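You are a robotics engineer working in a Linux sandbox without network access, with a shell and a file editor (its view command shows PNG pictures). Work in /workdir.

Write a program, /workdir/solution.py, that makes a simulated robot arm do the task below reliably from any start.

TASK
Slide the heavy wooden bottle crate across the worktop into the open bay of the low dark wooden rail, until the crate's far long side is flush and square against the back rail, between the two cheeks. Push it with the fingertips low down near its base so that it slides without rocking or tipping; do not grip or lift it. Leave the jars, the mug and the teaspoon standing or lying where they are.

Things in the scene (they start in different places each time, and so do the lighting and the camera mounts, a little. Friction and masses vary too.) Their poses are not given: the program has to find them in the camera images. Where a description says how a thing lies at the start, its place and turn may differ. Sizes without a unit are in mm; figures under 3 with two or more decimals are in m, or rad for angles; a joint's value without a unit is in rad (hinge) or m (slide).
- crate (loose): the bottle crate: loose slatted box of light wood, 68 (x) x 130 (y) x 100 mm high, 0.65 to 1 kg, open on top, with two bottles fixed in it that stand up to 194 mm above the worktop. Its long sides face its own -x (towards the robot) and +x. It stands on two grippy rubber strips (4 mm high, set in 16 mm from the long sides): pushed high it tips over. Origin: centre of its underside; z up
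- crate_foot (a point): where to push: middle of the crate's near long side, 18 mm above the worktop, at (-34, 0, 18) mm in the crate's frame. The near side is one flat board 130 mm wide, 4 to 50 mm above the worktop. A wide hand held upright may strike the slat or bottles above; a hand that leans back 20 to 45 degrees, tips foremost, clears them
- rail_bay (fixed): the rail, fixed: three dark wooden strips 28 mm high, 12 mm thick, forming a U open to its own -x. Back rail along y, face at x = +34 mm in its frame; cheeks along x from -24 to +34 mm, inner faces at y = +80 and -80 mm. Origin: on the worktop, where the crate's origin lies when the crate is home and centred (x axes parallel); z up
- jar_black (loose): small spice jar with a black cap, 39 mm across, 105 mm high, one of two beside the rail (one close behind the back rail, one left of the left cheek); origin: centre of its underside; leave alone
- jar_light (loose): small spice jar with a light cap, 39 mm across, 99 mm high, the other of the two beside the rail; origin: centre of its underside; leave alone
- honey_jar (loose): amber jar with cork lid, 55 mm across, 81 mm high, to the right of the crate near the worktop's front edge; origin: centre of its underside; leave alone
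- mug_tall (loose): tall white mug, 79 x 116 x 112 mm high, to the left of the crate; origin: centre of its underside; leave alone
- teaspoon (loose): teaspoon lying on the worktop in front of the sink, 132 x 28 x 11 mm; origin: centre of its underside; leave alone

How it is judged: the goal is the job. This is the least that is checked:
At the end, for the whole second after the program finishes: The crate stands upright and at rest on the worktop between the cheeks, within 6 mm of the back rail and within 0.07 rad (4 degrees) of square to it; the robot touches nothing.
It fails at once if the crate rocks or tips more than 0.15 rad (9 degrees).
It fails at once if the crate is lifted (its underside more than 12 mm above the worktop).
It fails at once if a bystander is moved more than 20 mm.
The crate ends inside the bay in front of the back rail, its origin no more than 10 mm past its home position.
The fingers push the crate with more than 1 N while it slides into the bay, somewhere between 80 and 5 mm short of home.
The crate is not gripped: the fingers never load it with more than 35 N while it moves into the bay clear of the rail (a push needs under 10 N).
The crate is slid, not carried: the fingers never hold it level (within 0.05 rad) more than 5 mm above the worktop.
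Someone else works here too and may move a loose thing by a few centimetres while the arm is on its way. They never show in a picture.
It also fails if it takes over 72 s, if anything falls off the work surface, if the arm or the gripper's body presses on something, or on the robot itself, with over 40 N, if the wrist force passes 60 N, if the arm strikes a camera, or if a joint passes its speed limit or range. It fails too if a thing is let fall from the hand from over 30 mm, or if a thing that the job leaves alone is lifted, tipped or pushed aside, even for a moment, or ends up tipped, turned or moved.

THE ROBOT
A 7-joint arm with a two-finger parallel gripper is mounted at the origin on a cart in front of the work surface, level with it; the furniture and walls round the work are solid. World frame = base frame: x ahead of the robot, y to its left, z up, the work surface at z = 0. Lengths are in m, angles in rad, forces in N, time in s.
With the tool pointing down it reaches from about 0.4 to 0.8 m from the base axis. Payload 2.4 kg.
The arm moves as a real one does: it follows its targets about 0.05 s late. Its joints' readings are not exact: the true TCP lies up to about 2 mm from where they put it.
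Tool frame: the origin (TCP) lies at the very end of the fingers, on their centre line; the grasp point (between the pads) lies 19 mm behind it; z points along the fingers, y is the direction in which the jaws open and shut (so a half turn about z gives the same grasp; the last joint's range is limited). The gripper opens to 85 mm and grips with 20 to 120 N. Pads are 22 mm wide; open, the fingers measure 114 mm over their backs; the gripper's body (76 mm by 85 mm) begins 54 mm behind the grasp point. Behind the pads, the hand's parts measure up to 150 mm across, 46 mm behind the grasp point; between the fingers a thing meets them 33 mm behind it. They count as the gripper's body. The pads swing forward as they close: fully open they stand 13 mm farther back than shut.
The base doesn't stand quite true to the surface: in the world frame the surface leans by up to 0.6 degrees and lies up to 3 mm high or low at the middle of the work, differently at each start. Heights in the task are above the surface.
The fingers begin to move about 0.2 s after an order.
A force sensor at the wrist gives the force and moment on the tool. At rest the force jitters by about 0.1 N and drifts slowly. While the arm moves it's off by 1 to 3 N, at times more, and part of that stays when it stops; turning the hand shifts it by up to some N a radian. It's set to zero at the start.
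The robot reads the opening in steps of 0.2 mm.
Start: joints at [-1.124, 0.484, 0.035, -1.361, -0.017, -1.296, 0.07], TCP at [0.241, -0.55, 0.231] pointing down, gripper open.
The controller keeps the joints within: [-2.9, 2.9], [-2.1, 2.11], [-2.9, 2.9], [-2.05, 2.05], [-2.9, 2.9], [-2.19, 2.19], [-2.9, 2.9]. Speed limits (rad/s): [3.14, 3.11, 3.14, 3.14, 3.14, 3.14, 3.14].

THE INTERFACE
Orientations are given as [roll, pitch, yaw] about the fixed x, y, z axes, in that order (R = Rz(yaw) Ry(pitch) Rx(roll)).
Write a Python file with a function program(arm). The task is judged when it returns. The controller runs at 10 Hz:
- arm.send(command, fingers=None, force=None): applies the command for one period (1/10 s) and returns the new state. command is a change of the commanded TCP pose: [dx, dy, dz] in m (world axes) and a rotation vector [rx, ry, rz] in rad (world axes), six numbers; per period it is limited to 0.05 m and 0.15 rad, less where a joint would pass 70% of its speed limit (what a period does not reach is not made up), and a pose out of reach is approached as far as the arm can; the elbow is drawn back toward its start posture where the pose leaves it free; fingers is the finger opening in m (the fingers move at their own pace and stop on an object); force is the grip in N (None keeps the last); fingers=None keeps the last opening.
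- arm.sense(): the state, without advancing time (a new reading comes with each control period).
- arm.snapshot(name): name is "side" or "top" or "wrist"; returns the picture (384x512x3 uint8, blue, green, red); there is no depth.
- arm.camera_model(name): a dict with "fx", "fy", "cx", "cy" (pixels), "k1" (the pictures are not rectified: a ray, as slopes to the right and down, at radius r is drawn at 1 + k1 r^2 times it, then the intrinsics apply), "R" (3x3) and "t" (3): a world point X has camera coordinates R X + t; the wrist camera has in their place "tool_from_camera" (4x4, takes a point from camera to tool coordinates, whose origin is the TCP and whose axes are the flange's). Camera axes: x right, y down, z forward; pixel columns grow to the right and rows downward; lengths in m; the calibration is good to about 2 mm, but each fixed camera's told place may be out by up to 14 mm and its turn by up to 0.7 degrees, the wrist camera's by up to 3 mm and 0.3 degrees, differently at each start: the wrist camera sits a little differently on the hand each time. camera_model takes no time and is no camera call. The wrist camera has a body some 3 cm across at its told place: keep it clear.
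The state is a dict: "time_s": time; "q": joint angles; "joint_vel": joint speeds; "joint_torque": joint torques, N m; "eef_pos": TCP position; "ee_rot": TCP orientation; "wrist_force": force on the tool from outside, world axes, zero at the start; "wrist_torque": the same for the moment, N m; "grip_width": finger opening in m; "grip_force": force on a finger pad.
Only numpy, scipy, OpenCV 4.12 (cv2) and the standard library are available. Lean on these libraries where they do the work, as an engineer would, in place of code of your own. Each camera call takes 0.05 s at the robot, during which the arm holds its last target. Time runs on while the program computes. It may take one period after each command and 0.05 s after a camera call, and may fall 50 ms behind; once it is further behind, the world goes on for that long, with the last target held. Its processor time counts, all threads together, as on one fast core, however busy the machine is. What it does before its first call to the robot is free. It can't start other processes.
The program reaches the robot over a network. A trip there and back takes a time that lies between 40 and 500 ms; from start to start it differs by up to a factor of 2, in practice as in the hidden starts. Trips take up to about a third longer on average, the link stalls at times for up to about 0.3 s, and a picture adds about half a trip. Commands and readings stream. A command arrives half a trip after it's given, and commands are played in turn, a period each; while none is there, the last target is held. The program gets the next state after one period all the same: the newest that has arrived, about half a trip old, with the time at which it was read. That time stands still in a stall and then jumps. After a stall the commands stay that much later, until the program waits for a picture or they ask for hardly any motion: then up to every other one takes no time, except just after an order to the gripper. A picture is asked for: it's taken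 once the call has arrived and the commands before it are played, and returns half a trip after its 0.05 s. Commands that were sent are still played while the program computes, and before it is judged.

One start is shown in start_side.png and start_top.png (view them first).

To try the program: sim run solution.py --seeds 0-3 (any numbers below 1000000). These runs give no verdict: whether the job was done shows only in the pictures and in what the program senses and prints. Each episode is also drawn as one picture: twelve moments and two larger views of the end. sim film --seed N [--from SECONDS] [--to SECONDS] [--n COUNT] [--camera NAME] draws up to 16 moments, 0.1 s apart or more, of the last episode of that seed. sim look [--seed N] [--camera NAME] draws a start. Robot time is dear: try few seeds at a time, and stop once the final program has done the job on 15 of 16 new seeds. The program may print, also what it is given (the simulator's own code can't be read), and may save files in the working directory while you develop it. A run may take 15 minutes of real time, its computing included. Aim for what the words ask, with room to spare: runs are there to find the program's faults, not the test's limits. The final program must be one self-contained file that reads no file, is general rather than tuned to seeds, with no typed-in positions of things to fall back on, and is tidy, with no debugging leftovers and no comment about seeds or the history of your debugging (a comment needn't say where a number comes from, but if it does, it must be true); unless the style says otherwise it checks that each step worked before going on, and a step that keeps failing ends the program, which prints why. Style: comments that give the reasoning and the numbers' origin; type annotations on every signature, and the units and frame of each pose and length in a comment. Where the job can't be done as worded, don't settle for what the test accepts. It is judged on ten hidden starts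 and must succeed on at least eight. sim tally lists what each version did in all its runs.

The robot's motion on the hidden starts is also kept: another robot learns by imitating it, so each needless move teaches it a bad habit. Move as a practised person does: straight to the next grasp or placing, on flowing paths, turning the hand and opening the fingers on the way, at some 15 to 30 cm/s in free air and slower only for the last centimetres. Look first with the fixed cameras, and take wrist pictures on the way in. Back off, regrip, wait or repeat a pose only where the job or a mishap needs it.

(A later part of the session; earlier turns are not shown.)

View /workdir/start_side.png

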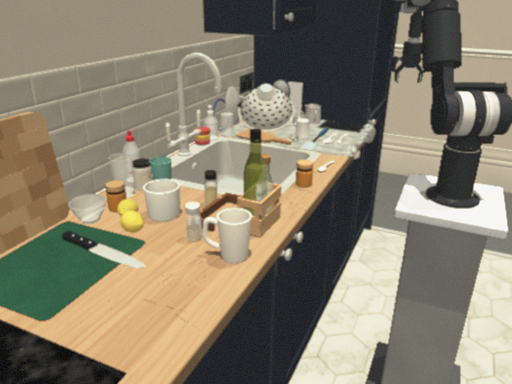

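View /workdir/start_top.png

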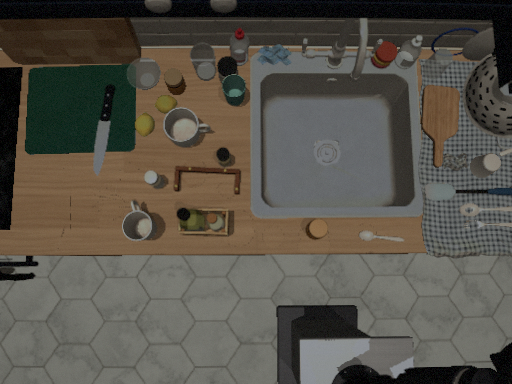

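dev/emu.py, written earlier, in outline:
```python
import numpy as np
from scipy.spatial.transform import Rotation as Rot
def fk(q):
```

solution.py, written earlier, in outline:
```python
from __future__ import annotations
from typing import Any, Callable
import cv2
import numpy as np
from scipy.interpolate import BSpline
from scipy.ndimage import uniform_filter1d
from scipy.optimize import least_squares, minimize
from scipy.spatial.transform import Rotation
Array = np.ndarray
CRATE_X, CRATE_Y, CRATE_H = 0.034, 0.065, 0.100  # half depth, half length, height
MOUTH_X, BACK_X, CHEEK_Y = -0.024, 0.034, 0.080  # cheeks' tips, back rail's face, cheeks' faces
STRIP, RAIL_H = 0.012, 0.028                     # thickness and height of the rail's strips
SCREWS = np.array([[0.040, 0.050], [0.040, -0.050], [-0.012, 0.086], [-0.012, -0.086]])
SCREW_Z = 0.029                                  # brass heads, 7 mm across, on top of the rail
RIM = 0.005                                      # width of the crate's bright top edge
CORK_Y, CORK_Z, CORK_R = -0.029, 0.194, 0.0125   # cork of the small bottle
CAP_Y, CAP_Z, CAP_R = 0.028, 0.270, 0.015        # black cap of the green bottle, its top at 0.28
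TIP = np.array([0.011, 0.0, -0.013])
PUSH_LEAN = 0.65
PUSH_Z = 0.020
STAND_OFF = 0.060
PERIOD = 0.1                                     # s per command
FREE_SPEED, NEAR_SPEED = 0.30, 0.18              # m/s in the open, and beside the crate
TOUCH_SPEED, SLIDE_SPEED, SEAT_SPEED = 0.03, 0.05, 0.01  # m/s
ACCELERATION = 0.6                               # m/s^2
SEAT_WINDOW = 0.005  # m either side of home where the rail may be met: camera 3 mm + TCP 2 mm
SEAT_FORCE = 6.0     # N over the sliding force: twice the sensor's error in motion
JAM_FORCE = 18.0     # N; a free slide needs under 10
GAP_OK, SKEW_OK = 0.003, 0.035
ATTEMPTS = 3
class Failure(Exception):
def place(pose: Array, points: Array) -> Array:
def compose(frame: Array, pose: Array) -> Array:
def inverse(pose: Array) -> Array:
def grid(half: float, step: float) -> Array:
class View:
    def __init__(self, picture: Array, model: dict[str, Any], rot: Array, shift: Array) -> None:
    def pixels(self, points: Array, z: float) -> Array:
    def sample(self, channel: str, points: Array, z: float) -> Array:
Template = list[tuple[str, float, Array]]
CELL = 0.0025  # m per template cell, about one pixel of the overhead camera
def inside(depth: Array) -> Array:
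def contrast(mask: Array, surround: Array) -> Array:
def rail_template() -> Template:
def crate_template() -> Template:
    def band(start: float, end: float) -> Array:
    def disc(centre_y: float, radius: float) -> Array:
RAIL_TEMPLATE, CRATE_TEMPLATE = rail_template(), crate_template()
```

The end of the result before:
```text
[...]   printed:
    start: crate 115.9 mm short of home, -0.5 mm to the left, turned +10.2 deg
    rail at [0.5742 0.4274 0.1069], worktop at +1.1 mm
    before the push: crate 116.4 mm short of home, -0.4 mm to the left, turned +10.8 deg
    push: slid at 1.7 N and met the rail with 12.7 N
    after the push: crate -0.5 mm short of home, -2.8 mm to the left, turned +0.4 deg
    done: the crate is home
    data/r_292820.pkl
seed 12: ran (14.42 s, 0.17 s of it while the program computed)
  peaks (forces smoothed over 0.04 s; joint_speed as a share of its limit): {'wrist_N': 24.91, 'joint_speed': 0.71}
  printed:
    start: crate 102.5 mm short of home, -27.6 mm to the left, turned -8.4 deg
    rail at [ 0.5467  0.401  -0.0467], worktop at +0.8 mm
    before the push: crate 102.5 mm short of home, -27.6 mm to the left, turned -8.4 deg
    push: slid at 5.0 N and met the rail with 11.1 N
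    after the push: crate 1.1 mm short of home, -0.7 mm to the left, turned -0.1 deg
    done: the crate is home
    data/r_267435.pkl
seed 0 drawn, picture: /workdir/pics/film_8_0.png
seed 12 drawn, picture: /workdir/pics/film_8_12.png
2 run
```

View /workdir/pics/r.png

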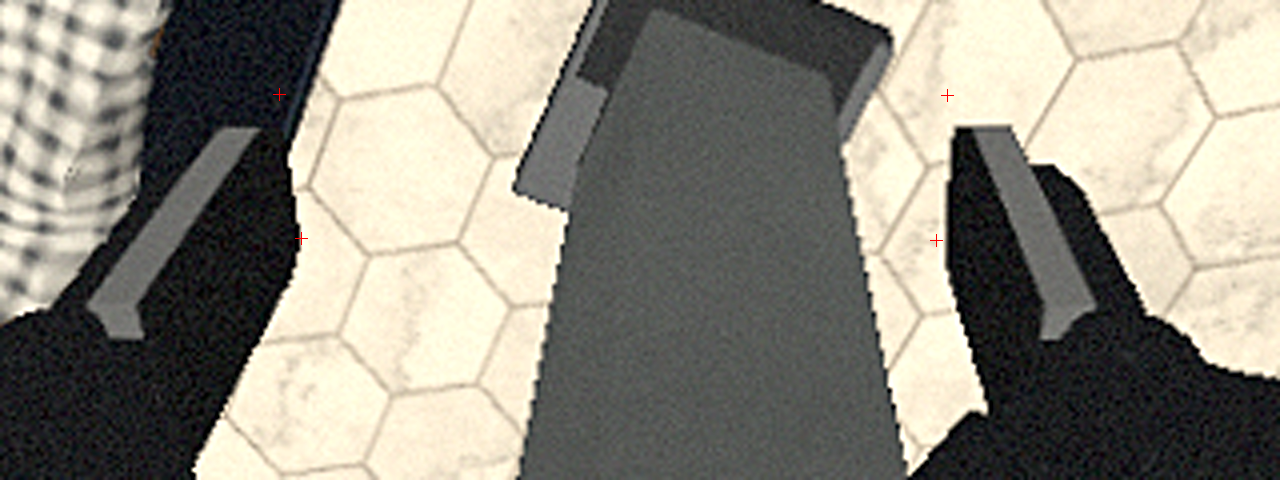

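```bash
cd /workdir; cat > dev/tr.py <<'E'
import sys;sys.path.insert(0,'.')
from solution import *
import pickle
np.set_printoptions(precision=3,suppress=True,linewidth=220)
for f in sys.argv[1:]:
    log,pics=pickle.load(open(f,'rb'))
    v=View(pics[0][1],pics[0][2],pics[0][2]['R'],pics[0][2]['t']);ro,_=find_rail(v,np.array([.6,.45,0]),.18,.55)
    class A:
        snapshot=lambda s,n:pics[1][1];camera_model=lambda s,n:pics[1][2];sense=lambda s:pics[1][3]
    rail,fl=find_rail(wrist_view(A()),ro,.04,.03);n=pics[2][4];s0=pics[2][3];Rz=Rotation.from_euler('z',-rail[2])
    p=s0['eef_pos'].copy();R=Rotation.from_euler('xyz',s0['ee_rot'])
    for c,s in log[pics[1][4]:n:2]: print('%.2f'%s['time_s'],s['q'],abs(s['joint_vel']).max().round(2))
    for c,s in log[n:]:
        p+=c[:3];R=Rotation.from_rotvec(c[3:])*R
        f=lambda p,R:(Rz.apply(p+R.apply(TIP)-[rail[0],rail[1],fl])+[.034,0,0])*1000
        print('%.2f'%s['time_s'],f(p,R).round(1),f(s['eef_pos'],Rotation.from_euler('xyz',s['ee_rot'])).round(1),'%.3f'%(s['ee_rot'][2]-rail[2]),Rz.apply(s['wrist_force']-s0['wrist_force']).round(1),'%.4f %.1f'%(s['grip_width'],s['grip_force']),s['q'][[0,3]])
E
python3 dev/tr.py data/r_292820.pkl data/r_267435.pkl
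python3 - <<'E'
import pickle,glob,cv2,numpy as np
W=[pickle.load(open(f,'rb'))['wrist'] for f in sorted(glob.glob('/workdir/data/p_*.pkl'))]
for w in W:
    g=w[...,1]; print([ (np.argmax(g[235:275,c]<50)+235) for c in (148,149,319,320)])
E
```

View /workdir/pics/film_8_12.png

```text
4.65 [ 0.893  0.044 -0.089 -2.038 -0.312 -0.715  0.728] 0.0
4.85 [ 0.896  0.045 -0.091 -2.037 -0.313 -0.715  0.729] 0.06
5.05 [ 0.933  0.06  -0.117 -2.037 -0.321 -0.702  0.752] 0.35
5.25 [ 1.035  0.111 -0.183 -2.037 -0.339 -0.66   0.814] 0.62
5.45 [ 1.161  0.187 -0.268 -2.039 -0.351 -0.597  0.885] 0.6
5.65 [ 1.273  0.274 -0.351 -2.039 -0.347 -0.522  0.941] 0.52
5.85 [ 1.371  0.372 -0.429 -2.04  -0.319 -0.436  0.978] 0.52
6.05 [ 1.456  0.481 -0.501 -2.04  -0.258 -0.34   0.987] 0.57
6.25 [ 1.521  0.597 -0.56  -2.041 -0.157 -0.239  0.957] 0.58
6.45 [ 1.555  0.686 -0.588 -2.041 -0.054 -0.164  0.906] 0.39
6.97 [-171.7  -16.7   43.6] [-174.1  -17.2   45.1] 0.177 [-0.2  0.1  0.3] 0.0853 0.0 [ 1.562 -2.043]
7.07 [-165.1  -15.5   39.4] [-174.1  -17.3   45.1] 0.177 [-0.1  0.1  0.2] 0.0853 0.0 [ 1.562 -2.043]
7.17 [-153.9  -13.6   32.6] [-173.   -16.6   45.3] 0.175 [0.1 0.7 1.5] 0.0853 0.0 [ 1.563 -2.044]
7.27 [-140.   -11.1   25.2] [-168.4  -15.6   43.4] 0.175 [-0.2  0.8  0.5] 0.0853 0.0 [ 1.568 -2.044]
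7.37 [-129.3   -9.2   21. ] [-159.9  -15.1   37.6] 0.176 [0.6 0.  0.6] 0.0853 0.0 [ 1.578 -2.043]
7.47 [-123.1   -8.1   20. ] [-147.6  -14.    29.6] 0.181 [-0.2  0.8 -0.3] 0.0853 0.0 [ 1.587 -2.037]
7.57 [-120.1   -7.5   20. ] [-135.5  -12.8   21.9] 0.188 [ 0.8 -0.  -1.7] 0.0853 0.0 [ 1.588 -2.026]
7.67 [-117.2   -6.9   20. ] [-127.3  -11.1   18.4] 0.193 [-0.1  0.1 -2.1] 0.0853 0.0 [ 1.58  -2.014]
7.77 [-114.8   -6.2   20. ] [-121.1   -9.5   20.2] 0.189 [ 0.9  0.2 -0.4] 0.0853 0.0 [ 1.568 -2.003]
7.87 [-112.9   -5.2   20. ] [-118.2   -7.9   21. ] 0.187 [ 0.9 -0.1  0. ] 0.0853 0.0 [ 1.559 -1.997]
7.97 [-110.8   -4.3   20. ] [-115.9   -7.1   21.1] 0.181 [ 0.6 -0.4 -0.2] 0.0853 0.0 [ 1.553 -1.989]
8.07 [-108.3   -3.2   20. ] [-114.3   -5.4   20.6] 0.170 [ 0.6  0.4 -0.5] 0.0853 0.0 [ 1.552 -1.978]
8.17 [-105.2   -2.    20. ] [-112.2   -4.7   20. ] 0.157 [-3.5 -0.1  1.4] 0.0853 1.7 [ 1.556 -1.964]
8.27 [-101.8   -0.7   20. ] [-109.9   -3.8   19.9] 0.141 [-3.7 -0.4  3.2] 0.0853 2.2 [ 1.561 -1.95 ]
8.37 [-98.2   0.4  20. ] [-107.2   -3.    19.9] 0.123 [-3.8 -1.3  2.7] 0.0853 2.1 [ 1.565 -1.934]
8.47 [-94.4   1.4  20. ] [-103.8   -1.8   19.9] 0.102 [-3.8 -0.7  2.9] 0.0853 2.1 [ 1.569 -1.915]
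8.57 [-90.5   2.2  20. ] [-100.2   -0.6   19.9] 0.081 [-2.7 -0.5  2.2] 0.0853 2.1 [ 1.571 -1.896]
8.67 [-86.5   2.9  20. ] [-96.4   0.6  19.9] 0.061 [-3.3 -0.5  2.2] 0.0853 2.1 [ 1.573 -1.877]
8.77 [-82.3   3.5  20. ] [-92.7   1.6  19.9] 0.041 [-1.8 -0.3  2.3] 0.0853 2.0 [ 1.573 -1.859]
8.87 [-77.9   3.9  20. ] [-89.2   2.8  19.9] 0.023 [-3.4  0.   2.3] 0.0853 2.1 [ 1.572 -1.841]
8.97 [-73.3   4.   20. ] [-85.2   3.8  19.9] 0.006 [-3.5 -0.5  3.1] 0.0853 2.0 [ 1.569 -1.824]
9.07 [-68.5   4.1  20. ] [-80.7   4.3  19.9] -0.010 [-3.4  0.5  2.3] 0.0853 2.0 [ 1.564 -1.808]
9.17 [-63.6   3.9  20. ] [-76.    4.4  19.9] -0.025 [-2.4  1.3  2.4] 0.0853 2.0 [ 1.557 -1.793]
9.26 [-58.7   3.5  20. ] [-71.6   4.1  19.9] -0.035 [-2.   1.6  1.1] 0.0853 1.7 [ 1.549 -1.781]
9.37 [-53.8   3.1  20. ] [-65.6   2.8  20.5] -0.041 [-0.4  1.6 -1.7] 0.0853 1.1 [ 1.537 -1.77 ]
9.47 [-48.9   2.7  20. ] [-60.4   2.   20.4] -0.042 [-0.5  0.9 -0.8] 0.0853 1.1 [ 1.523 -1.763]
9.57 [-44.    2.4  20. ] [-55.8   1.4  19.7] -0.039 [-2.7  0.7  3.7] 0.0853 2.1 [ 1.509 -1.757]
9.67 [-39.1   2.   20. ] [-51.1   1.2  19.8] -0.036 [-2.7  0.1  3.3] 0.0853 2.1 [ 1.495 -1.751]
9.76 [-34.2   1.6  20. ] [-46.7   1.1  19.8] -0.033 [-2.1  0.6  2.1] 0.0853 2.0 [ 1.482 -1.746]
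9.87 [-29.3   1.2  20. ] [-41.5   1.   19.8] -0.029 [-2.6  0.8  1.6] 0.0853 1.9 [ 1.466 -1.74 ]
9.97 [-24.5   0.9  20. ] [-36.7   0.9  19.8] -0.025 [-3.2  1.   0.7] 0.0853 1.8 [ 1.452 -1.735]
10.07 [-19.7   0.5  20. ] [-31.9   0.7  19.8] -0.020 [-1.8  1.5  0.2] 0.0853 1.7 [ 1.437 -1.729]
10.17 [-15.5   0.3  20. ] [-27.    0.4  19.8] -0.015 [-1.9  1.7  0.1] 0.0853 1.6 [ 1.423 -1.724]
10.27 [-12.2   0.2  20. ] [-22.2   0.   19.8] -0.010 [-2.3  0.6 -0.5] 0.0853 1.5 [ 1.408 -1.718]
10.37 [-9.7  0.1 20. ] [-17.6  -0.3  19.8] -0.006 [-1.6  0.3 -0.8] 0.0853 1.4 [ 1.394 -1.712]
10.47 [-7.6  0.1 20. ] [-13.8  -0.5  19.8] -0.004 [-0.8  1.4 -1.1] 0.0853 1.4 [ 1.384 -1.707]
10.57 [-6.3  0.1 20. ] [-10.9  -0.6  19.8] -0.003 [-1.5  0.5 -0.9] 0.0853 1.4 [ 1.376 -1.702]
10.67 [-4.9  0.1 20. ] [-8.7 -0.5 19.8] -0.002 [-0.8  0.1 -0.6] 0.0853 1.3 [ 1.37  -1.699]
10.77 [-4.9  0.1 20. ] [-7.  -0.4 19.9] -0.001 [-1.5  0.3 -1.4] 0.0853 1.2 [ 1.366 -1.696]
10.87 [-3.9  0.1 20. ] [-5.7 -0.2 19.9] -0.001 [-1.5  0.4 -1.5] 0.0853 1.2 [ 1.363 -1.694]
10.97 [-2.9  0.1 20. ] [-4.9 -0.1 20. ] -0.001 [-1.   0.8 -1.8] 0.0853 1.2 [ 1.361 -1.692]
11.07 [-1.9  0.1 20. ] [-4.7 -0.2 20. ] -0.001 [-1.1  0.9 -2.3] 0.0853 1.2 [ 1.36  -1.692]
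11.17 [-1.1  0.1 20. ] [-3.8 -0.1 19.9] -0.001 [-1.7  0.9 -2.3] 0.0853 1.2 [ 1.357 -1.69 ]
11.27 [-0.2  0.1 20. ] [-2.6 -0.1 20. ] -0.001 [-1.6  0.8 -2. ] 0.0853 1.2 [ 1.354 -1.688]
11.36 [ 0.8  0.1 20. ] [-1.7 -0.1 20. ] -0.001 [-1.6  0.8 -2.2] 0.0853 1.2 [ 1.352 -1.686]
11.47 [ 1.8  0.1 20. ] [-0.8 -0.2 20. ] -0.001 [-1.5  0.9 -2.7] 0.0853 1.2 [ 1.35  -1.685]
11.57 [ 2.7  0.1 20. ] [ 0.1 -0.2 20. ] -0.001 [-1.4  1.1 -2.2] 0.0853 1.2 [ 1.347 -1.683]
11.66 [ 3.7  0.1 20. ] [ 1.1 -0.3 20.1] -0.001 [-1.2  0.8 -1.7] 0.0853 1.2 [ 1.345 -1.681]
11.77 [ 4.7  0.1 20. ] [ 2.2 -0.3 20.1] -0.002 [-1.2  0.6 -2. ] 0.0853 1.2 [ 1.342 -1.68 ]
11.87 [ 5.7  0.1 20. ] [ 3.1 -0.4 20.1] -0.002 [-1.3  0.7 -2.2] 0.0853 1.2 [ 1.34  -1.678]
11.97 [ 6.7  0.1 20. ] [ 3.9 -0.5 20. ] -0.001 [-3.8  0.6 -2.1] 0.0853 2.8 [ 1.337 -1.676]
12.07 [ 7.4  0.1 20. ] [ 4.1 -0.4 19.7] -0.000 [-12.8  -1.1   5.9] 0.0853 7.3 [ 1.336 -1.675]
12.17 [ 6.7  0.1 20. ] [ 4.2 -0.4 19.5] 0.000 [-21.1  -2.6  12.2] 0.0853 11.3 [ 1.335 -1.674]
12.27 [ 3.7  0.1 20.2] [ 4.3 -0.4 19.5] 0.001 [-26.8  -3.7  16.1] 0.0853 14.1 [ 1.334 -1.673]
12.37 [-2.8  0.1 21.3] [ 4.3 -0.4 19.5] 0.000 [-26.5  -4.2  14.4] 0.0853 14.0 [ 1.333 -1.673]
12.47 [-12.7   0.1  24.6] [ 3.9 -0.3 19.6] -0.002 [-6.8 -3.9  5.2] 0.0853 4.1 [ 1.334 -1.674]
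12.57 [-23.1   0.1  30.4] [ 1.8  0.6 20.6] -0.002 [ 2.1  2.3 -0.6] 0.0853 0.0 [ 1.342 -1.681]
12.67 [-31.2   0.1  37. ] [-6.3 -0.3 22.4] -0.002 [ 0.9  0.5 -1.2] 0.0853 0.0 [ 1.362 -1.698]
12.77 [-35.5   0.1  42. ] [-17.4  -0.7  26.9] -0.001 [ 1.   1.  -0.6] 0.0853 0.0 [ 1.39  -1.722]
12.87 [-37.2   0.1  44.4] [-27.6  -0.   33.7] -0.000 [ 0.8  0.5 -0.6] 0.0853 0.0 [ 1.417 -1.741]
12.97 [-37.6   0.1  45. ] [-34.2   0.8  40.4] -0.000 [1.7 0.3 0.5] 0.0853 0.0 [ 1.436 -1.753]
4.62 [ 1.404  0.1   -0.316 -2.004 -0.456 -0.972  1.541] 0.0
4.82 [ 1.404  0.103 -0.316 -2.003 -0.456 -0.972  1.542] 0.05
5.02 [ 1.401  0.13  -0.311 -1.998 -0.455 -0.95   1.55 ] 0.25
5.22 [ 1.392  0.199 -0.301 -1.987 -0.452 -0.898  1.571] 0.39
5.42 [ 1.385  0.279 -0.29  -1.975 -0.454 -0.838  1.604] 0.39
5.62 [ 1.383  0.357 -0.283 -1.966 -0.469 -0.777  1.647] 0.39
5.82 [ 1.388  0.438 -0.283 -1.96  -0.491 -0.712  1.7  ] 0.41
6.02 [ 1.406  0.521 -0.297 -1.959 -0.52  -0.642  1.763] 0.43
6.22 [ 1.437  0.606 -0.326 -1.959 -0.551 -0.57   1.832] 0.4
6.42 [ 1.465  0.666 -0.355 -1.963 -0.568 -0.52   1.877] 0.17
6.87 [-159.1  -13.4   43.7] [-161.5  -13.3   44.9] -0.146 [ 0.1  0.2 -0. ] 0.0853 0.0 [ 1.477 -1.964]
6.97 [-152.4  -14.5   39.5] [-161.5  -13.4   44.9] -0.146 [0.6 0.6 0.2] 0.0853 0.0 [ 1.478 -1.965]
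7.07 [-140.9  -16.5   32.7] [-159.4  -13.6   44.2] -0.151 [0.7 0.7 0.3] 0.0853 0.0 [ 1.486 -1.965]
7.17 [-126.8  -18.8   25.3] [-152.6  -15.4   40.2] -0.151 [-1.7 -0.3  0.2] 0.0853 0.0 [ 1.508 -1.964]
7.27 [-115.9  -20.6   21. ] [-141.3  -17.6   33.3] -0.150 [-2.   0.2  0.3] 0.0853 0.0 [ 1.539 -1.961]
7.37 [-109.6  -21.5   20. ] [-127.5  -20.5   25.4] -0.147 [ 0.2  0.  -0.6] 0.0853 0.0 [ 1.569 -1.955]
7.47 [-106.5  -22.    20. ] [-116.4  -23.5   19.9] -0.143 [ 0.3  0.7 -0.5] 0.0853 0.0 [ 1.583 -1.947]
7.57 [-103.6  -22.4   20. ] [-110.5  -23.6   18.6] -0.142 [ 0.9  0.1 -0.3] 0.0853 0.0 [ 1.581 -1.941]
7.67 [-101.3  -22.8   20. ] [-107.6  -22.2   19.3] -0.143 [-0.2  0.2 -0.2] 0.0853 0.0 [ 1.575 -1.937]
7.77 [-99.7 -23.2  20. ] [-104.5  -22.1   20.2] -0.146 [ 0.5  0.3 -0.3] 0.0853 0.0 [ 1.57  -1.934]
7.87 [-97.8 -23.4  20. ] [-101.5  -21.5   21.1] -0.140 [ 0.7  0.6 -0.3] 0.0853 0.0 [ 1.569 -1.934]
7.97 [-95.6 -23.6  20. ] [-99.3 -22.1  21. ] -0.127 [-5.6  1.8  5.4] 0.0853 2.8 [ 1.571 -1.939]
8.07 [-93.  -23.6  20. ] [-97.6 -22.9  20.9] -0.109 [-6.7  1.   6.3] 0.0853 3.0 [ 1.575 -1.946]
8.17 [-89.7 -23.3  20. ] [-95.4 -23.4  20.9] -0.090 [-6.3  0.4  6.2] 0.0853 3.1 [ 1.578 -1.952]
8.27 [-85.9 -22.5  20. ] [-92.7 -23.8  20.9] -0.070 [-5.7 -0.9  6.3] 0.0853 3.1 [ 1.58  -1.957]
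8.37 [-81.9 -21.4  20. ] [-89.4 -23.8  20.9] -0.048 [-5.2 -1.5  4.7] 0.0853 2.7 [ 1.58  -1.961]
8.47 [-77.8 -20.   20. ] [-86.  -23.1  20.8] -0.024 [-5.1 -1.4  4.8] 0.0853 2.6 [ 1.579 -1.963]
8.57 [-73.6 -18.3  20. ] [-82.3 -22.3  20.6] -0.006 [-5.7 -1.1  5.8] 0.0853 2.8 [ 1.576 -1.963]
8.67 [-69.4 -16.4  20. ] [-78.6 -21.7  20.3] 0.011 [-6.3 -2.1  5.9] 0.0853 3.0 [ 1.571 -1.962]
8.77 [-65.2 -14.6  20. ] [-74.3 -20.5  20.3] 0.025 [-5.  -1.4  5. ] 0.0853 2.7 [ 1.564 -1.958]
8.87 [-61.1 -13.   20. ] [-70.  -18.7  20.3] 0.037 [-5.  -2.2  4.7] 0.0853 2.5 [ 1.556 -1.952]
8.97 [-57.  -11.7  20. ] [-65.8 -16.9  20.3] 0.050 [-4.8 -2.5  5. ] 0.0853 2.6 [ 1.547 -1.946]
9.07 [-52.9 -10.6  20. ] [-61.7 -15.2  20.2] 0.065 [-4.  -1.5  5.3] 0.0853 2.6 [ 1.539 -1.941]
9.17 [-48.6  -9.4  20. ] [-57.6 -13.8  20.3] 0.081 [-4.2 -2.6  4.9] 0.0853 2.6 [ 1.531 -1.938]
9.27 [-43.9  -7.9  20. ] [-53.6 -12.6  20.2] 0.099 [-4.7 -1.4  5. ] 0.0853 2.8 [ 1.523 -1.935]
9.37 [-39.6  -6.3  20. ] [-49.2 -11.5  20.4] 0.112 [-5.  -0.1  0.7] 0.0853 2.4 [ 1.512 -1.93 ]
9.47 [-35.7  -4.9  20. ] [-43.8 -10.1  20.8] 0.112 [-2.5 -0.6 -1.2] 0.0853 1.5 [ 1.5   -1.919]
9.57 [-31.9  -3.6  20. ] [-39.3  -8.1  20.5] 0.099 [-2.7 -0.9  1.1] 0.0853 1.8 [ 1.487 -1.9  ]
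9.67 [-27.8  -2.5  20. ] [-35.4  -5.9  20.5] 0.081 [-3.3 -1.1  1.9] 0.0853 2.0 [ 1.478 -1.88 ]
9.77 [-23.5  -1.5  20. ] [-31.8  -3.9  20.4] 0.062 [-4.4 -1.3  2.7] 0.0853 2.4 [ 1.469 -1.861]
9.87 [-19.1  -0.9  20. ] [-27.9  -2.4  20.4] 0.045 [-4.9 -0.8  4.3] 0.0853 2.7 [ 1.46  -1.843]
9.97 [-15.2  -0.5  20. ] [-23.6  -1.2  20.4] 0.030 [-4.9 -0.2  4.2] 0.0853 2.7 [ 1.45  -1.825]
10.07 [-12.1  -0.2  20. ] [-19.3  -0.3  20.4] 0.018 [-5.  -0.9  3.8] 0.0853 2.6 [ 1.44 -1.81]
10.17 [-9.6 -0.1 20. ] [-15.3   0.3  20.4] 0.009 [-4.7  0.1  3.5] 0.0853 2.6 [ 1.431 -1.797]
10.27 [-7.7 -0.  20. ] [-12.1   0.5  20.4] 0.004 [-4.8  0.6  3.8] 0.0853 2.7 [ 1.425 -1.788]
10.37 [-6.3  0.  20. ] [-9.7  0.6 20.4] 0.002 [-5.2  0.4  4.1] 0.0853 2.7 [ 1.42  -1.782]
10.47 [-5.  0. 20.] [-7.8  0.7 20.4] 0.000 [-4.9  0.7  4.2] 0.0853 2.7 [ 1.416 -1.777]
10.57 [-4.3  0.  20. ] [-6.5  0.8 20.4] -0.000 [-5.4  0.1  5.1] 0.0853 2.9 [ 1.413 -1.774]
10.67 [-3.3  0.  20. ] [-5.4  0.9 20.3] -0.000 [-6.2 -0.3  7. ] 0.0853 3.2 [ 1.411 -1.771]
10.77 [-2.3  0.  20. ] [-5.  1. 20.] -0.000 [-6.4 -0.9  6.8] 0.0853 3.2 [ 1.41  -1.769]
10.87 [-1.4  0.  20. ] [-4.3  1.1 19.8] 0.000 [-6.  -0.7  6.4] 0.0853 3.0 [ 1.409 -1.766]
10.97 [-0.8  0.  20. ] [-3.5  1.3 19.5] 0.000 [-5.7 -0.7  5.8] 0.0853 2.9 [ 1.407 -1.764]
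11.07 [ 0.  0. 20.] [-2.8  1.4 19.4] 0.000 [-6.6 -0.7  7.1] 0.0853 3.3 [ 1.406 -1.762]
11.17 [ 0.7  0.  20. ] [-2.1  1.5 19.4] 0.000 [-6.6 -0.9  6.3] 0.0853 3.2 [ 1.405 -1.76 ]
11.27 [ 1.4  0.  20. ] [-1.4  1.6 19.4] 0.001 [-6.6 -0.6  6.4] 0.0853 3.2 [ 1.404 -1.758]
11.37 [ 2.2  0.  20. ] [-0.6  1.6 19.4] 0.001 [-6.8 -0.5  6.5] 0.0853 3.2 [ 1.403 -1.756]
11.47 [ 2.9  0.  20. ] [ 0.   1.7 19.4] 0.001 [-6.6 -0.7  6.9] 0.0853 3.3 [ 1.403 -1.754]
11.57 [ 3.6  0.  20. ] [ 0.5  1.8 19.4] 0.001 [-11.   -0.7  10.3] 0.0853 5.6 [ 1.402 -1.752]
11.67 [ 2.8  0.  20. ] [ 0.7  1.9 19.3] 0.000 [-15.3  -1.2  13.1] 0.0853 7.8 [ 1.402 -1.751]
11.77 [-0.1  0.  20.2] [ 0.8  1.9 19.3] 0.000 [-19.5  -1.8  15.9] 0.0853 9.8 [ 1.402 -1.749]
11.87 [-6.6  0.  21.3] [ 0.6  1.8 19.4] -0.000 [-11.7   0.7   9.4] 0.0853 6.0 [ 1.403 -1.749]
11.97 [-16.6   0.   24.6] [-0.3  1.6 19.9] -0.002 [ 1.3  0.7 -0.2] 0.0853 0.0 [ 1.408 -1.75 ]
12.07 [-26.9   0.   30.4] [-5.7 -0.2 20.4] -0.002 [ 1.3 -0.   0. ] 0.0853 0.0 [ 1.423 -1.761]
12.17 [-35.   0.  37.] [-15.9  -1.4  23. ] -0.000 [ 0.9  0.3 -0.6] 0.0853 0.0 [ 1.45  -1.777]
12.27 [-39.4   0.   42. ] [-27.1  -0.9  29.2] 0.001 [-0.6  0.3  0.8] 0.0853 0.0 [ 1.479 -1.793]
12.37 [-41.1   0.   44.4] [-35.8   0.1  36.7] 0.001 [ 0.2 -0.1 -0.5] 0.0853 0.0 [ 1.503 -1.805]
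12.47 [-41.4   0.   45. ] [-40.3   0.7  42.5] -0.000 [-0.2  0.9  0.1] 0.0853 0.0 [ 1.516 -1.81 ]
[np.int64(235), np.int64(235), np.int64(249), np.int64(249)]
[np.int64(235), np.int64(235), np.int64(252), np.int64(252)]
[np.int64(235), np.int64(235), np.int64(259), np.int64(262)]
[np.int64(235), np.int64(235), np.int64(252), np.int64(252)]
```

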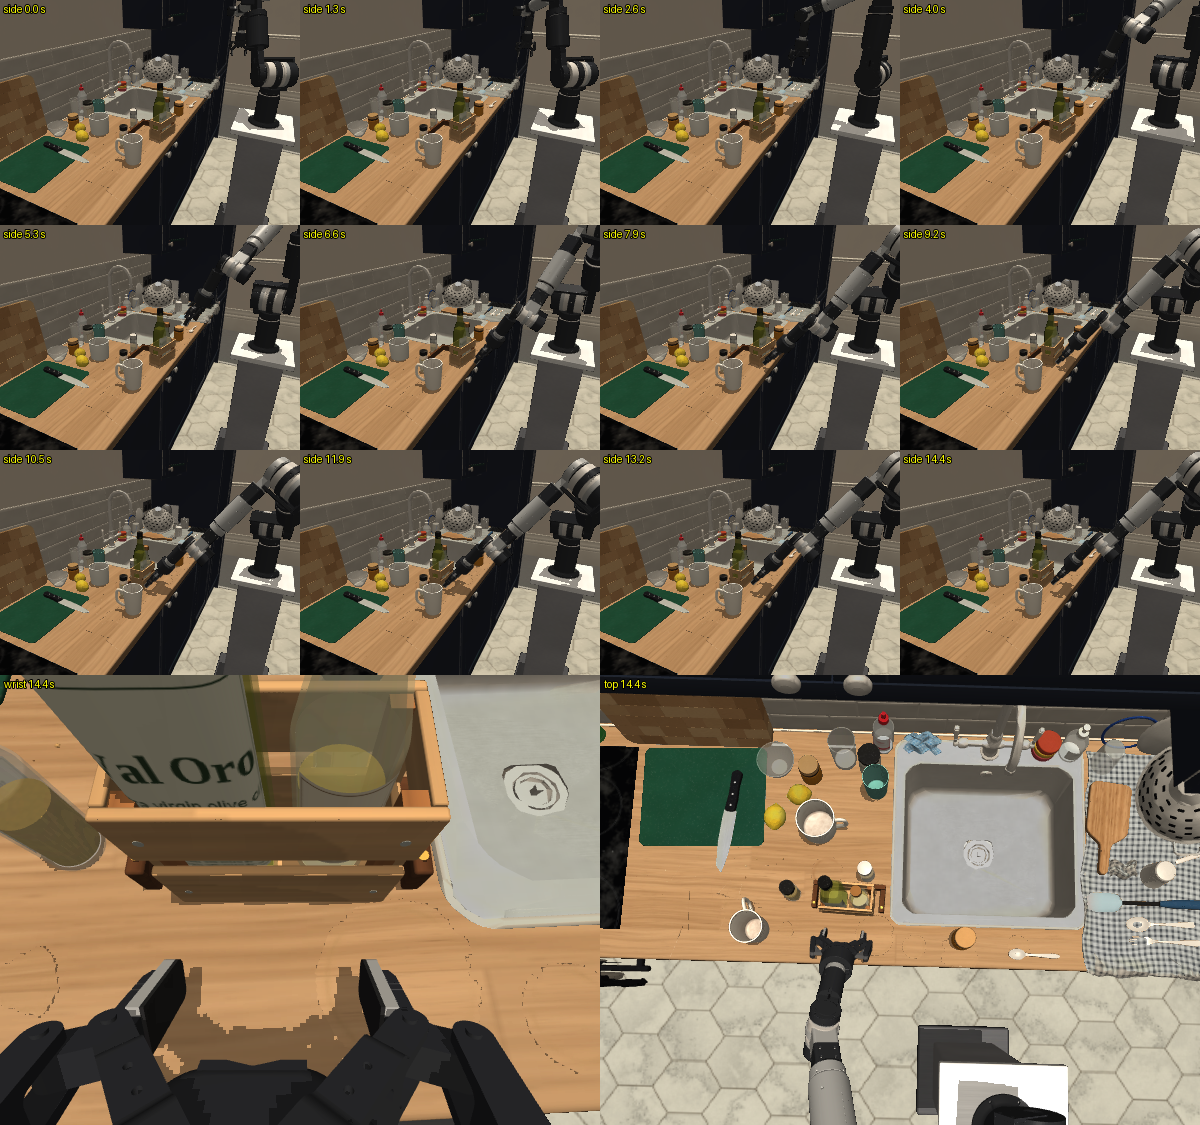

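```bash
cd /workdir; python3 - <<'E'
import pickle,glob,cv2,numpy as np,sys
sys.path.insert(0,'.')
from solution import *
np.set_printoptions(precision=2,suppress=True,linewidth=220)
for f in ['data/r_292820.pkl','data/r_267435.pkl']:
    log,pics=pickle.load(open(f,'rb'))
    for c,s in log[14:pics[1][4]:2]: print('%.2f'%s['time_s'],s['eef_pos'],s['q'],s['joint_vel'])
O=[]
for f in sorted(glob.glob('data/p_*.pkl')):
    d=pickle.load(open(f,'rb'));m=d['wrist_m'];T=np.linalg.inv(m['tool_from_camera']);v=View(d['wrist'],m,T[:3,:3],T[:3,3])
    o=cv2.resize(d['wrist'][235:305,80:400],None,fx=4,fy=4,interpolation=cv2.INTER_CUBIC);o=np.clip(o*1.5,0,255).astype(np.uint8)
    for x in(.011,-.011):
      for y in(.0427,-.0427):
        p=(v.pixels(np.array([x,y]),-.013)-[80,235]+.5)*4;cv2.drawMarker(o,tuple(p.astype(int)),(0,0,255),cv2.MARKER_CROSS,12)
    O.append(o)
cv2.imwrite('pics/r.png',np.vstack(O))
E
```

View /workdir/pics/r.png

```text
1.88 [ 0.38 -0.33  0.23] [-0.75  0.23  0.12 -1.71 -0.03 -1.16  0.1 ] [ 0.44 -0.27  0.11 -0.35 -0.    0.16  0.06]
2.08 [ 0.4  -0.28  0.23] [-0.67  0.18  0.14 -1.78 -0.03 -1.13  0.11] [ 0.46 -0.26  0.12 -0.32 -0.    0.17  0.09]
2.28 [ 0.41 -0.23  0.23] [-0.57  0.12  0.17 -1.84 -0.03 -1.09  0.13] [ 0.47 -0.25  0.13 -0.3  -0.    0.18  0.11]
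2.48 [ 0.43 -0.17  0.23] [-0.48  0.08  0.2  -1.9  -0.03 -1.06  0.16] [ 0.49 -0.24  0.14 -0.28 -0.01  0.18  0.15]
2.68 [ 0.43 -0.11  0.23] [-0.38  0.03  0.22 -1.95 -0.04 -1.02  0.19] [ 0.53 -0.21  0.12 -0.24 -0.02  0.19  0.18]
2.88 [ 0.44 -0.06  0.23] [-0.26 -0.01  0.24 -2.   -0.04 -0.98  0.24] [ 0.61 -0.17  0.07 -0.2  -0.04  0.2   0.23]
3.08 [0.44 0.   0.23] [-0.12 -0.03  0.24 -2.03 -0.06 -0.94  0.29] [ 0.91 -0.08 -0.2  -0.12 -0.11  0.21  0.3 ]
3.28 [0.44 0.06 0.24] [ 0.12 -0.04  0.14 -2.04 -0.09 -0.9   0.36] [ 1.4   0.04 -0.68 -0.01 -0.21  0.22  0.39]
3.48 [0.43 0.12 0.24] [ 0.39 -0.02  0.02 -2.04 -0.14 -0.85  0.45] [ 1.24  0.08 -0.5  -0.   -0.24  0.23  0.43]
3.68 [0.43 0.17 0.24] [ 0.61 -0.01 -0.06 -2.04 -0.19 -0.81  0.54] [ 0.97  0.1  -0.28 -0.   -0.27  0.23  0.44]
3.88 [0.42 0.23 0.23] [ 0.77  0.01 -0.09 -2.04 -0.24 -0.76  0.63] [ 0.61  0.1  -0.04  0.   -0.26  0.2   0.39]
4.08 [0.41 0.26 0.23] [ 0.86  0.03 -0.09 -2.04 -0.29 -0.73  0.69] [ 0.24  0.06  0.04  0.01 -0.16  0.1   0.23]
1.82 [ 0.39 -0.33  0.23] [-0.71  0.24  0.11 -1.7  -0.04 -1.16  0.25] [ 0.47 -0.29  0.09 -0.38 -0.03  0.18  0.23]
2.02 [ 0.41 -0.27  0.23] [-0.62  0.18  0.13 -1.78 -0.05 -1.12  0.3 ] [ 0.49 -0.3   0.09 -0.38 -0.04  0.18  0.27]
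2.23 [ 0.42 -0.21  0.23] [-0.52  0.12  0.15 -1.85 -0.05 -1.08  0.36] [ 0.51 -0.3   0.11 -0.37 -0.05  0.18  0.32]
2.42 [ 0.42 -0.16  0.23] [-0.41  0.06  0.17 -1.92 -0.07 -1.05  0.44] [ 0.54 -0.3   0.13 -0.35 -0.07  0.17  0.39]
2.62 [ 0.42 -0.1   0.23] [-0.3   0.    0.2  -1.99 -0.08 -1.02  0.52] [ 0.64 -0.27  0.09 -0.31 -0.1   0.16  0.46]
2.83 [ 0.42 -0.04  0.23] [-0.12 -0.04  0.18 -2.04 -0.11 -0.99  0.63] [ 1.48 -0.11 -0.6  -0.15 -0.24  0.12  0.62]
3.02 [0.41 0.01 0.24] [ 0.29 -0.04 -0.07 -2.05 -0.17 -0.97  0.78] [ 2.16  0.06 -1.26 -0.   -0.32  0.09  0.77]
3.23 [0.4  0.07 0.23] [ 0.7  -0.03 -0.28 -2.05 -0.24 -0.95  0.94] [ 1.84  0.08 -0.88 -0.   -0.31  0.04  0.82]
3.42 [0.38 0.13 0.23] [ 1.02 -0.01 -0.42 -2.05 -0.3  -0.95  1.11] [ 1.34  0.11 -0.45 -0.   -0.28  0.01  0.77]
3.62 [0.37 0.18 0.23] [ 1.23  0.02 -0.45 -2.04 -0.35 -0.95  1.26] [ 0.7   0.12  0.06  0.02 -0.25 -0.    0.68]
3.83 [0.35 0.23 0.23] [ 1.32  0.04 -0.4  -2.04 -0.4  -0.95  1.39] [ 0.33  0.14  0.35  0.06 -0.22 -0.04  0.54]
4.03 [0.33 0.27 0.23] [ 1.37  0.07 -0.34 -2.02 -0.43 -0.96  1.49] [ 0.2   0.13  0.19  0.08 -0.13 -0.03  0.3 ]
4.22 [0.33 0.29 0.23] [ 1.4   0.09 -0.32 -2.01 -0.45 -0.97  1.53] [ 0.06  0.07  0.06  0.05 -0.05 -0.02  0.1 ]
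```

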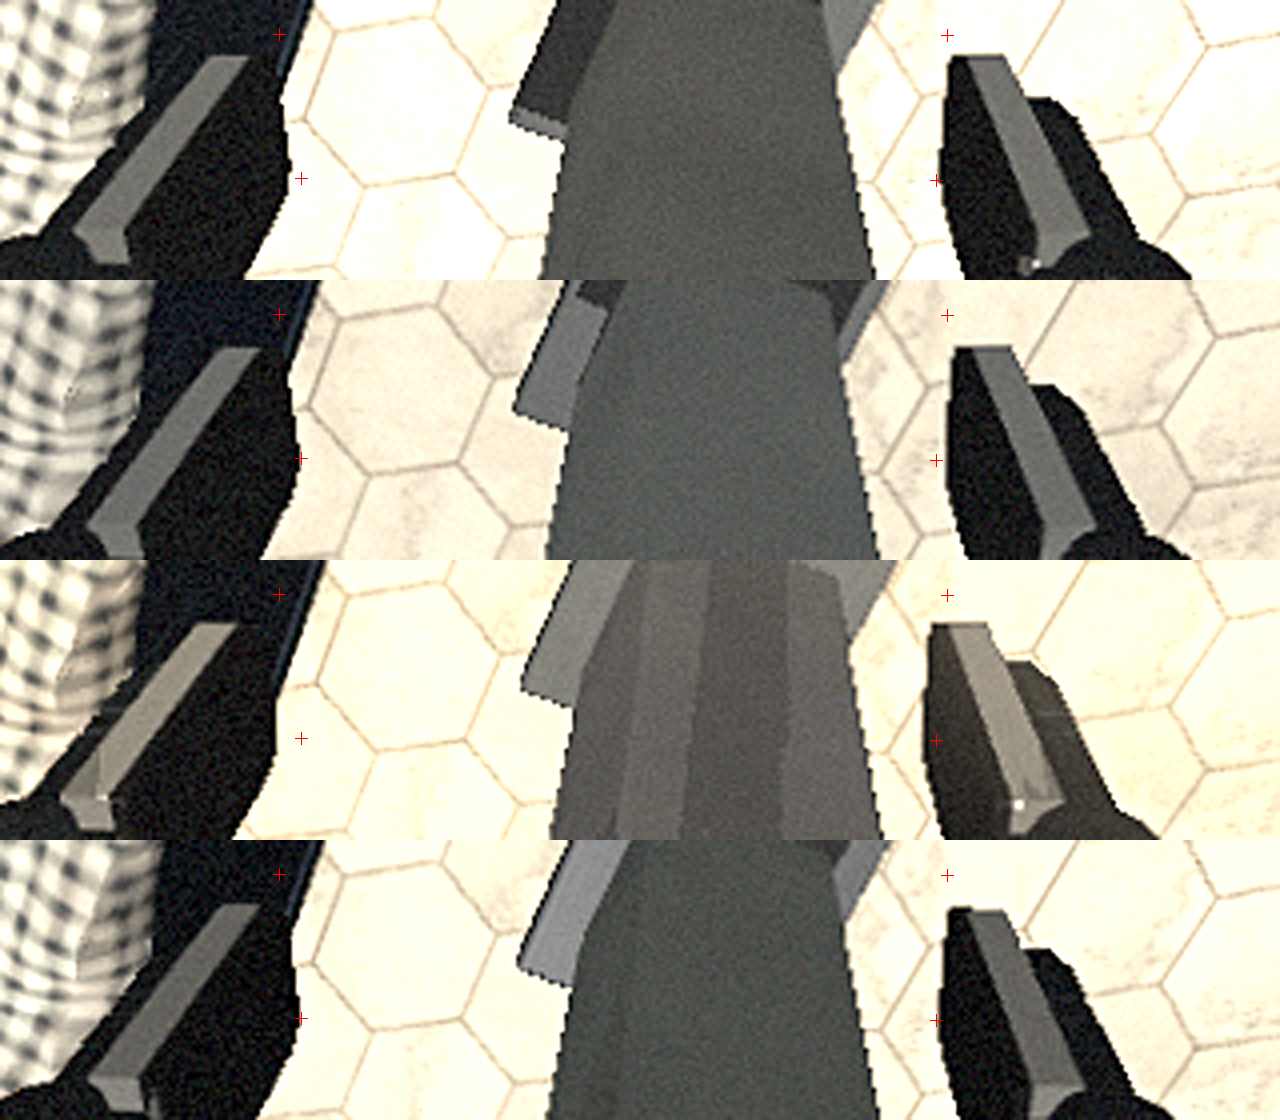

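```bash
cd /workdir; cat > dev/emu2.py <<'E'
import sys;sys.path.insert(0,'.');sys.path.insert(0,'dev')
from emu import *
import pickle,glob
import solution as S
np.set_printoptions(precision=2,suppress=True,linewidth=200)
def step2(q,p,R,W):
    q=q.copy();J=fk(q)[2];q+=(np.eye(7)-np.linalg.pinv(J)@J)@(W*(Q0-q));return step(q,p,R,0)
if len(sys.argv)>1:
  logs=[pickle.load(open(f,'rb'))[0] for f in ['data/e_292820.pkl','data/r_292820.pkl','data/r_267435.pkl']]
  for W in ([0,0,.05,0,0,0,0],[0,0,.1,0,0,0,0],[0,0,.2,0,0,0,0],[0,0,.4,0,0,0,0],[0,.1,.1,.1,.1,.1,0]):
    E=[]
    for log in logs:
        q=Q0;e=[]
        for l in log: s=l[-1];q,_=step2(q,s['eef_pos'],Rot.from_euler('xyz',s['ee_rot']),np.array(W));e.append(abs(q-s['q']).max())
        E.append(max(e))
    print(W,np.array(E))
  sys.exit()
W=np.array([0,0,.15,0,0,0,0])
def run(crate,bow,gap,z,lean,left):
    p,R,_=fk(Q0);h=np.r_[p+R.apply(S.TIP),-1.158,0]
    vp=S.hand_behind(crate,gap,z,lean,left);mid=(h+vp)/2;mid[:2]*=2*bow/np.linalg.norm(mid[:2])-1;mid[4]=0
    ready=S.hand_behind(crate,.06,.045,.5);above=S.hand_behind(crate,.06,.13,.42,-.02)
    q=Q0;out=[]
    for path,v in((S.curve(h,mid,vp),.3),(S.curve(vp,above,ready),.18)):
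        m=0;T=S.timed(path,v)
        for x in T:
            q2,e=step2(q,*S.tool_pose(x),W);m=max(m,abs(q2-q).max()*10);q=q2
        out+=[m,len(T)/10]
    return out
C=[np.array(c) for c in([.459,.414,.28],[.443,.378,-.19],[.44,.43,.24],[.5,.39,.11],[.46,.385,.35],[.46,.48,-.2],[.44,.41,.03])]
for par in [(.47,.06,.25,.42,-.11),(.53,.06,.25,.42,-.11),(.53,.06,.25,.3,-.11),(.53,.06,.22,.3,-.11),(.53,.04,.25,.3,-.12),(.53,.02,.25,.3,-.13),(.5,.04,.27,.3,-.12),(.53,.06,.28,.3,-.10)]:
    r=np.array([run(c,*par) for c in C]);print(par,r[:,0],r[:,2],r[:,[1,3]].mean(0))
E
export OMP_NUM_THREADS=1; python3 dev/emu2.py fit; python3 dev/emu2.py
```

```text
[0, 0, 0.05, 0, 0, 0, 0] [0.16 0.12 1.11]
[0, 0, 0.1, 0, 0, 0, 0] [0.1  0.21 1.18]
[0, 0, 0.2, 0, 0, 0, 0] [0.14 0.36 1.21]
[0, 0, 0.4, 0, 0, 0, 0] [0.22 0.63 1.21]
[0, 0.1, 0.1, 0.1, 0.1, 0.1, 0] [0.13 0.05 0.13]
(0.47, 0.06, 0.25, 0.42, -0.11) [1.94 2.56 2.06 1.75 2.01 0.69 2.32] [0.73 0.56 0.55 0.66 0.93 0.38 0.65] [3.67 1.7 ]
(0.53, 0.06, 0.25, 0.42, -0.11) [2.   2.53 2.09 1.79 2.1  0.66 2.3 ] [0.73 0.56 0.55 0.66 0.93 0.38 0.65] [3.86 1.7 ]
(0.53, 0.06, 0.25, 0.3, -0.11) [0.56 2.05 0.57 0.57 0.88 0.61 1.67] [1.52 0.67 1.41 1.2  1.67 0.4  0.97] [3.86 1.7 ]
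(0.53, 0.06, 0.22, 0.3, -0.11) [1.55 2.21 1.64 0.59 1.68 0.61 1.95] [1.21 0.65 1.02 1.11 1.49 0.42 0.74] [3.86 1.5 ]
(0.53, 0.04, 0.25, 0.3, -0.12) [0.55 1.89 0.57 0.56 0.55 0.61 1.4 ] [1.72 0.73 1.69 1.23 2.11 0.41 1.19] [3.8 1.7]
(0.53, 0.02, 0.25, 0.3, -0.13) [0.55 1.8  0.56 0.56 0.54 0.61 0.58] [1.76 0.87 1.72 1.26 2.14 0.46 1.48] [3.74 1.7 ]
(0.5, 0.04, 0.27, 0.3, -0.12) [0.55 1.72 0.57 0.56 0.53 0.61 0.58] [1.74 1.1  1.73 1.25 2.21 0.41 1.54] [3.71 1.8 ]
(0.53, 0.06, 0.28, 0.3, -0.1) [0.55 0.67 0.56 0.57 0.54 0.6  0.59] [1.8  1.03 1.69 1.21 2.19 0.4  1.42] [3.87 1.8 ]
```

```bash
cd /workdir; cat > dev/emu3.py <<'E'
import sys;sys.path.insert(0,'.');sys.path.insert(0,'dev')
from emu import *
import solution as S
np.set_printoptions(precision=2,suppress=True,linewidth=200)
W=np.array([0,.1,.1,.1,.1,.1,0])
def step2(q,p,R):
    q=q.copy();J=fk(q)[2];q+=(np.eye(7)-np.linalg.pinv(J)@J)@(W*(Q0-q));return step(q,p,R,0)
def cap(path,v,rate):
    R=Rot.from_euler('xyz',np.c_[np.full(len(path),np.pi),-path[:,4],path[:,3]])
    d=np.linalg.norm(path[:,:3]-R.apply([0.011,0,.301])-[0,0,.268],axis=1)
    ds=np.linalg.norm(np.gradient(path,axis=0)*[1,1,1,.15,.15],axis=1)
    return np.where(d<.455,np.minimum(v,rate*ds/np.maximum(-np.gradient(d),1e-9)),v)
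def clear(crate,T):
    best=[1,1]
    for h in T:
        p,R=S.tool_pose(h)
        for k,(pt,r) in enumerate((([.0835,.013,-.1425],.015),([0,-.05,-.013],.011))):
            w=p+R.apply(pt);l=np.r_[S.place(S.inverse(crate),w[:2]),w[2]]
            for c,hs in(([0,0,.05],[.034,.065,.05]),([0,.028,.09],[.028,.028,.09]),([0,.028,.14],[.016,.016,.14]),([0,-.029,.1],[.016,.016,.097])):
                best[k]=min(best[k],np.linalg.norm(np.maximum(abs(l-c)-hs,0))-r)
    return best
def run(crate,bow,gap,z,lean,left,rate,rl):
    p,R,_=fk(Q0);h=np.r_[p+R.apply(S.TIP),-1.158,0]
    vp=S.hand_behind(crate,gap,z,lean,left);mid=(h+vp)/2;mid[:2]*=2*bow/np.linalg.norm(mid[:2])-1;mid[4]=0
    ready=S.hand_behind(crate,.06,.045,rl);above=S.hand_behind(crate,.06,.14,rl-.04,-.03)
    q=Q0;out=[]
    for path,v in((S.curve(h,mid,vp),.3),(S.curve(vp,above,ready),.2)):
        m=0;T=S.timed(path,cap(path,v,rate))
        for x in T:
            q2,e=step2(q,*S.tool_pose(x));m=max(m,abs(q2-q).max()*10);q=q2
        out+=[m,len(T)/10]
    return out+clear(crate,T)
C=[np.array(c) for c in([.459,.414,.28],[.443,.378,-.19],[.44,.43,.24],[.5,.39,.11],[.46,.385,.35],[.46,.48,-.2],[.44,.41,.03])]
for par in [(.52,.06,.25,.35,-.11,1,.5),(.52,.06,.25,.35,-.11,.07,.5),(.52,.06,.27,.33,-.10,.07,.52),(.52,.06,.25,.42,-.11,.07,.55),(.52,.06,.27,.33,-.10,.05,.52)]:
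    r=np.array([run(c,*par) for c in C]);print(par,r[:,0],r[:,2],r[:,[1,3]].mean(0),r[:,4:].min(0)*1000)
E
export OMP_NUM_THREADS=1; python3 dev/emu3.py
```

```text
(0.52, 0.06, 0.25, 0.35, -0.11, 1, 0.5) [1.47 2.24 1.74 0.58 1.69 0.63 2.06] [1.54 0.53 1.36 1.48 1.74 0.45 0.95] [3.8 1.6] [52.11 58.65]
(0.52, 0.06, 0.25, 0.35, -0.11, 0.07, 0.5) [1.47 2.24 1.74 0.58 1.69 0.63 2.06] [1.4  0.53 1.36 1.48 1.34 0.45 0.95] [3.8  1.61] [52.11 58.65]
(0.52, 0.06, 0.27, 0.33, -0.1, 0.07, 0.52) [0.56 1.62 0.57 0.57 0.55 0.6  1.25] [2.19 1.33 2.06 1.82 1.93 0.47 1.63] [3.86 1.67] [54.97 58.55]
(0.52, 0.06, 0.25, 0.42, -0.11, 0.07, 0.55) [1.95 2.48 2.12 1.72 2.13 0.66 2.34] [1.26 0.54 1.09 1.11 1.37 0.46 0.64] [3.81 1.6 ] [59.25 58.38]
(0.52, 0.06, 0.27, 0.33, -0.1, 0.05, 0.52) [0.56 1.62 0.57 0.57 0.55 0.6  1.25] [2.03 1.33 1.87 1.83 1.78 0.47 1.63] [3.86 1.77] [54.97 58.55]
```

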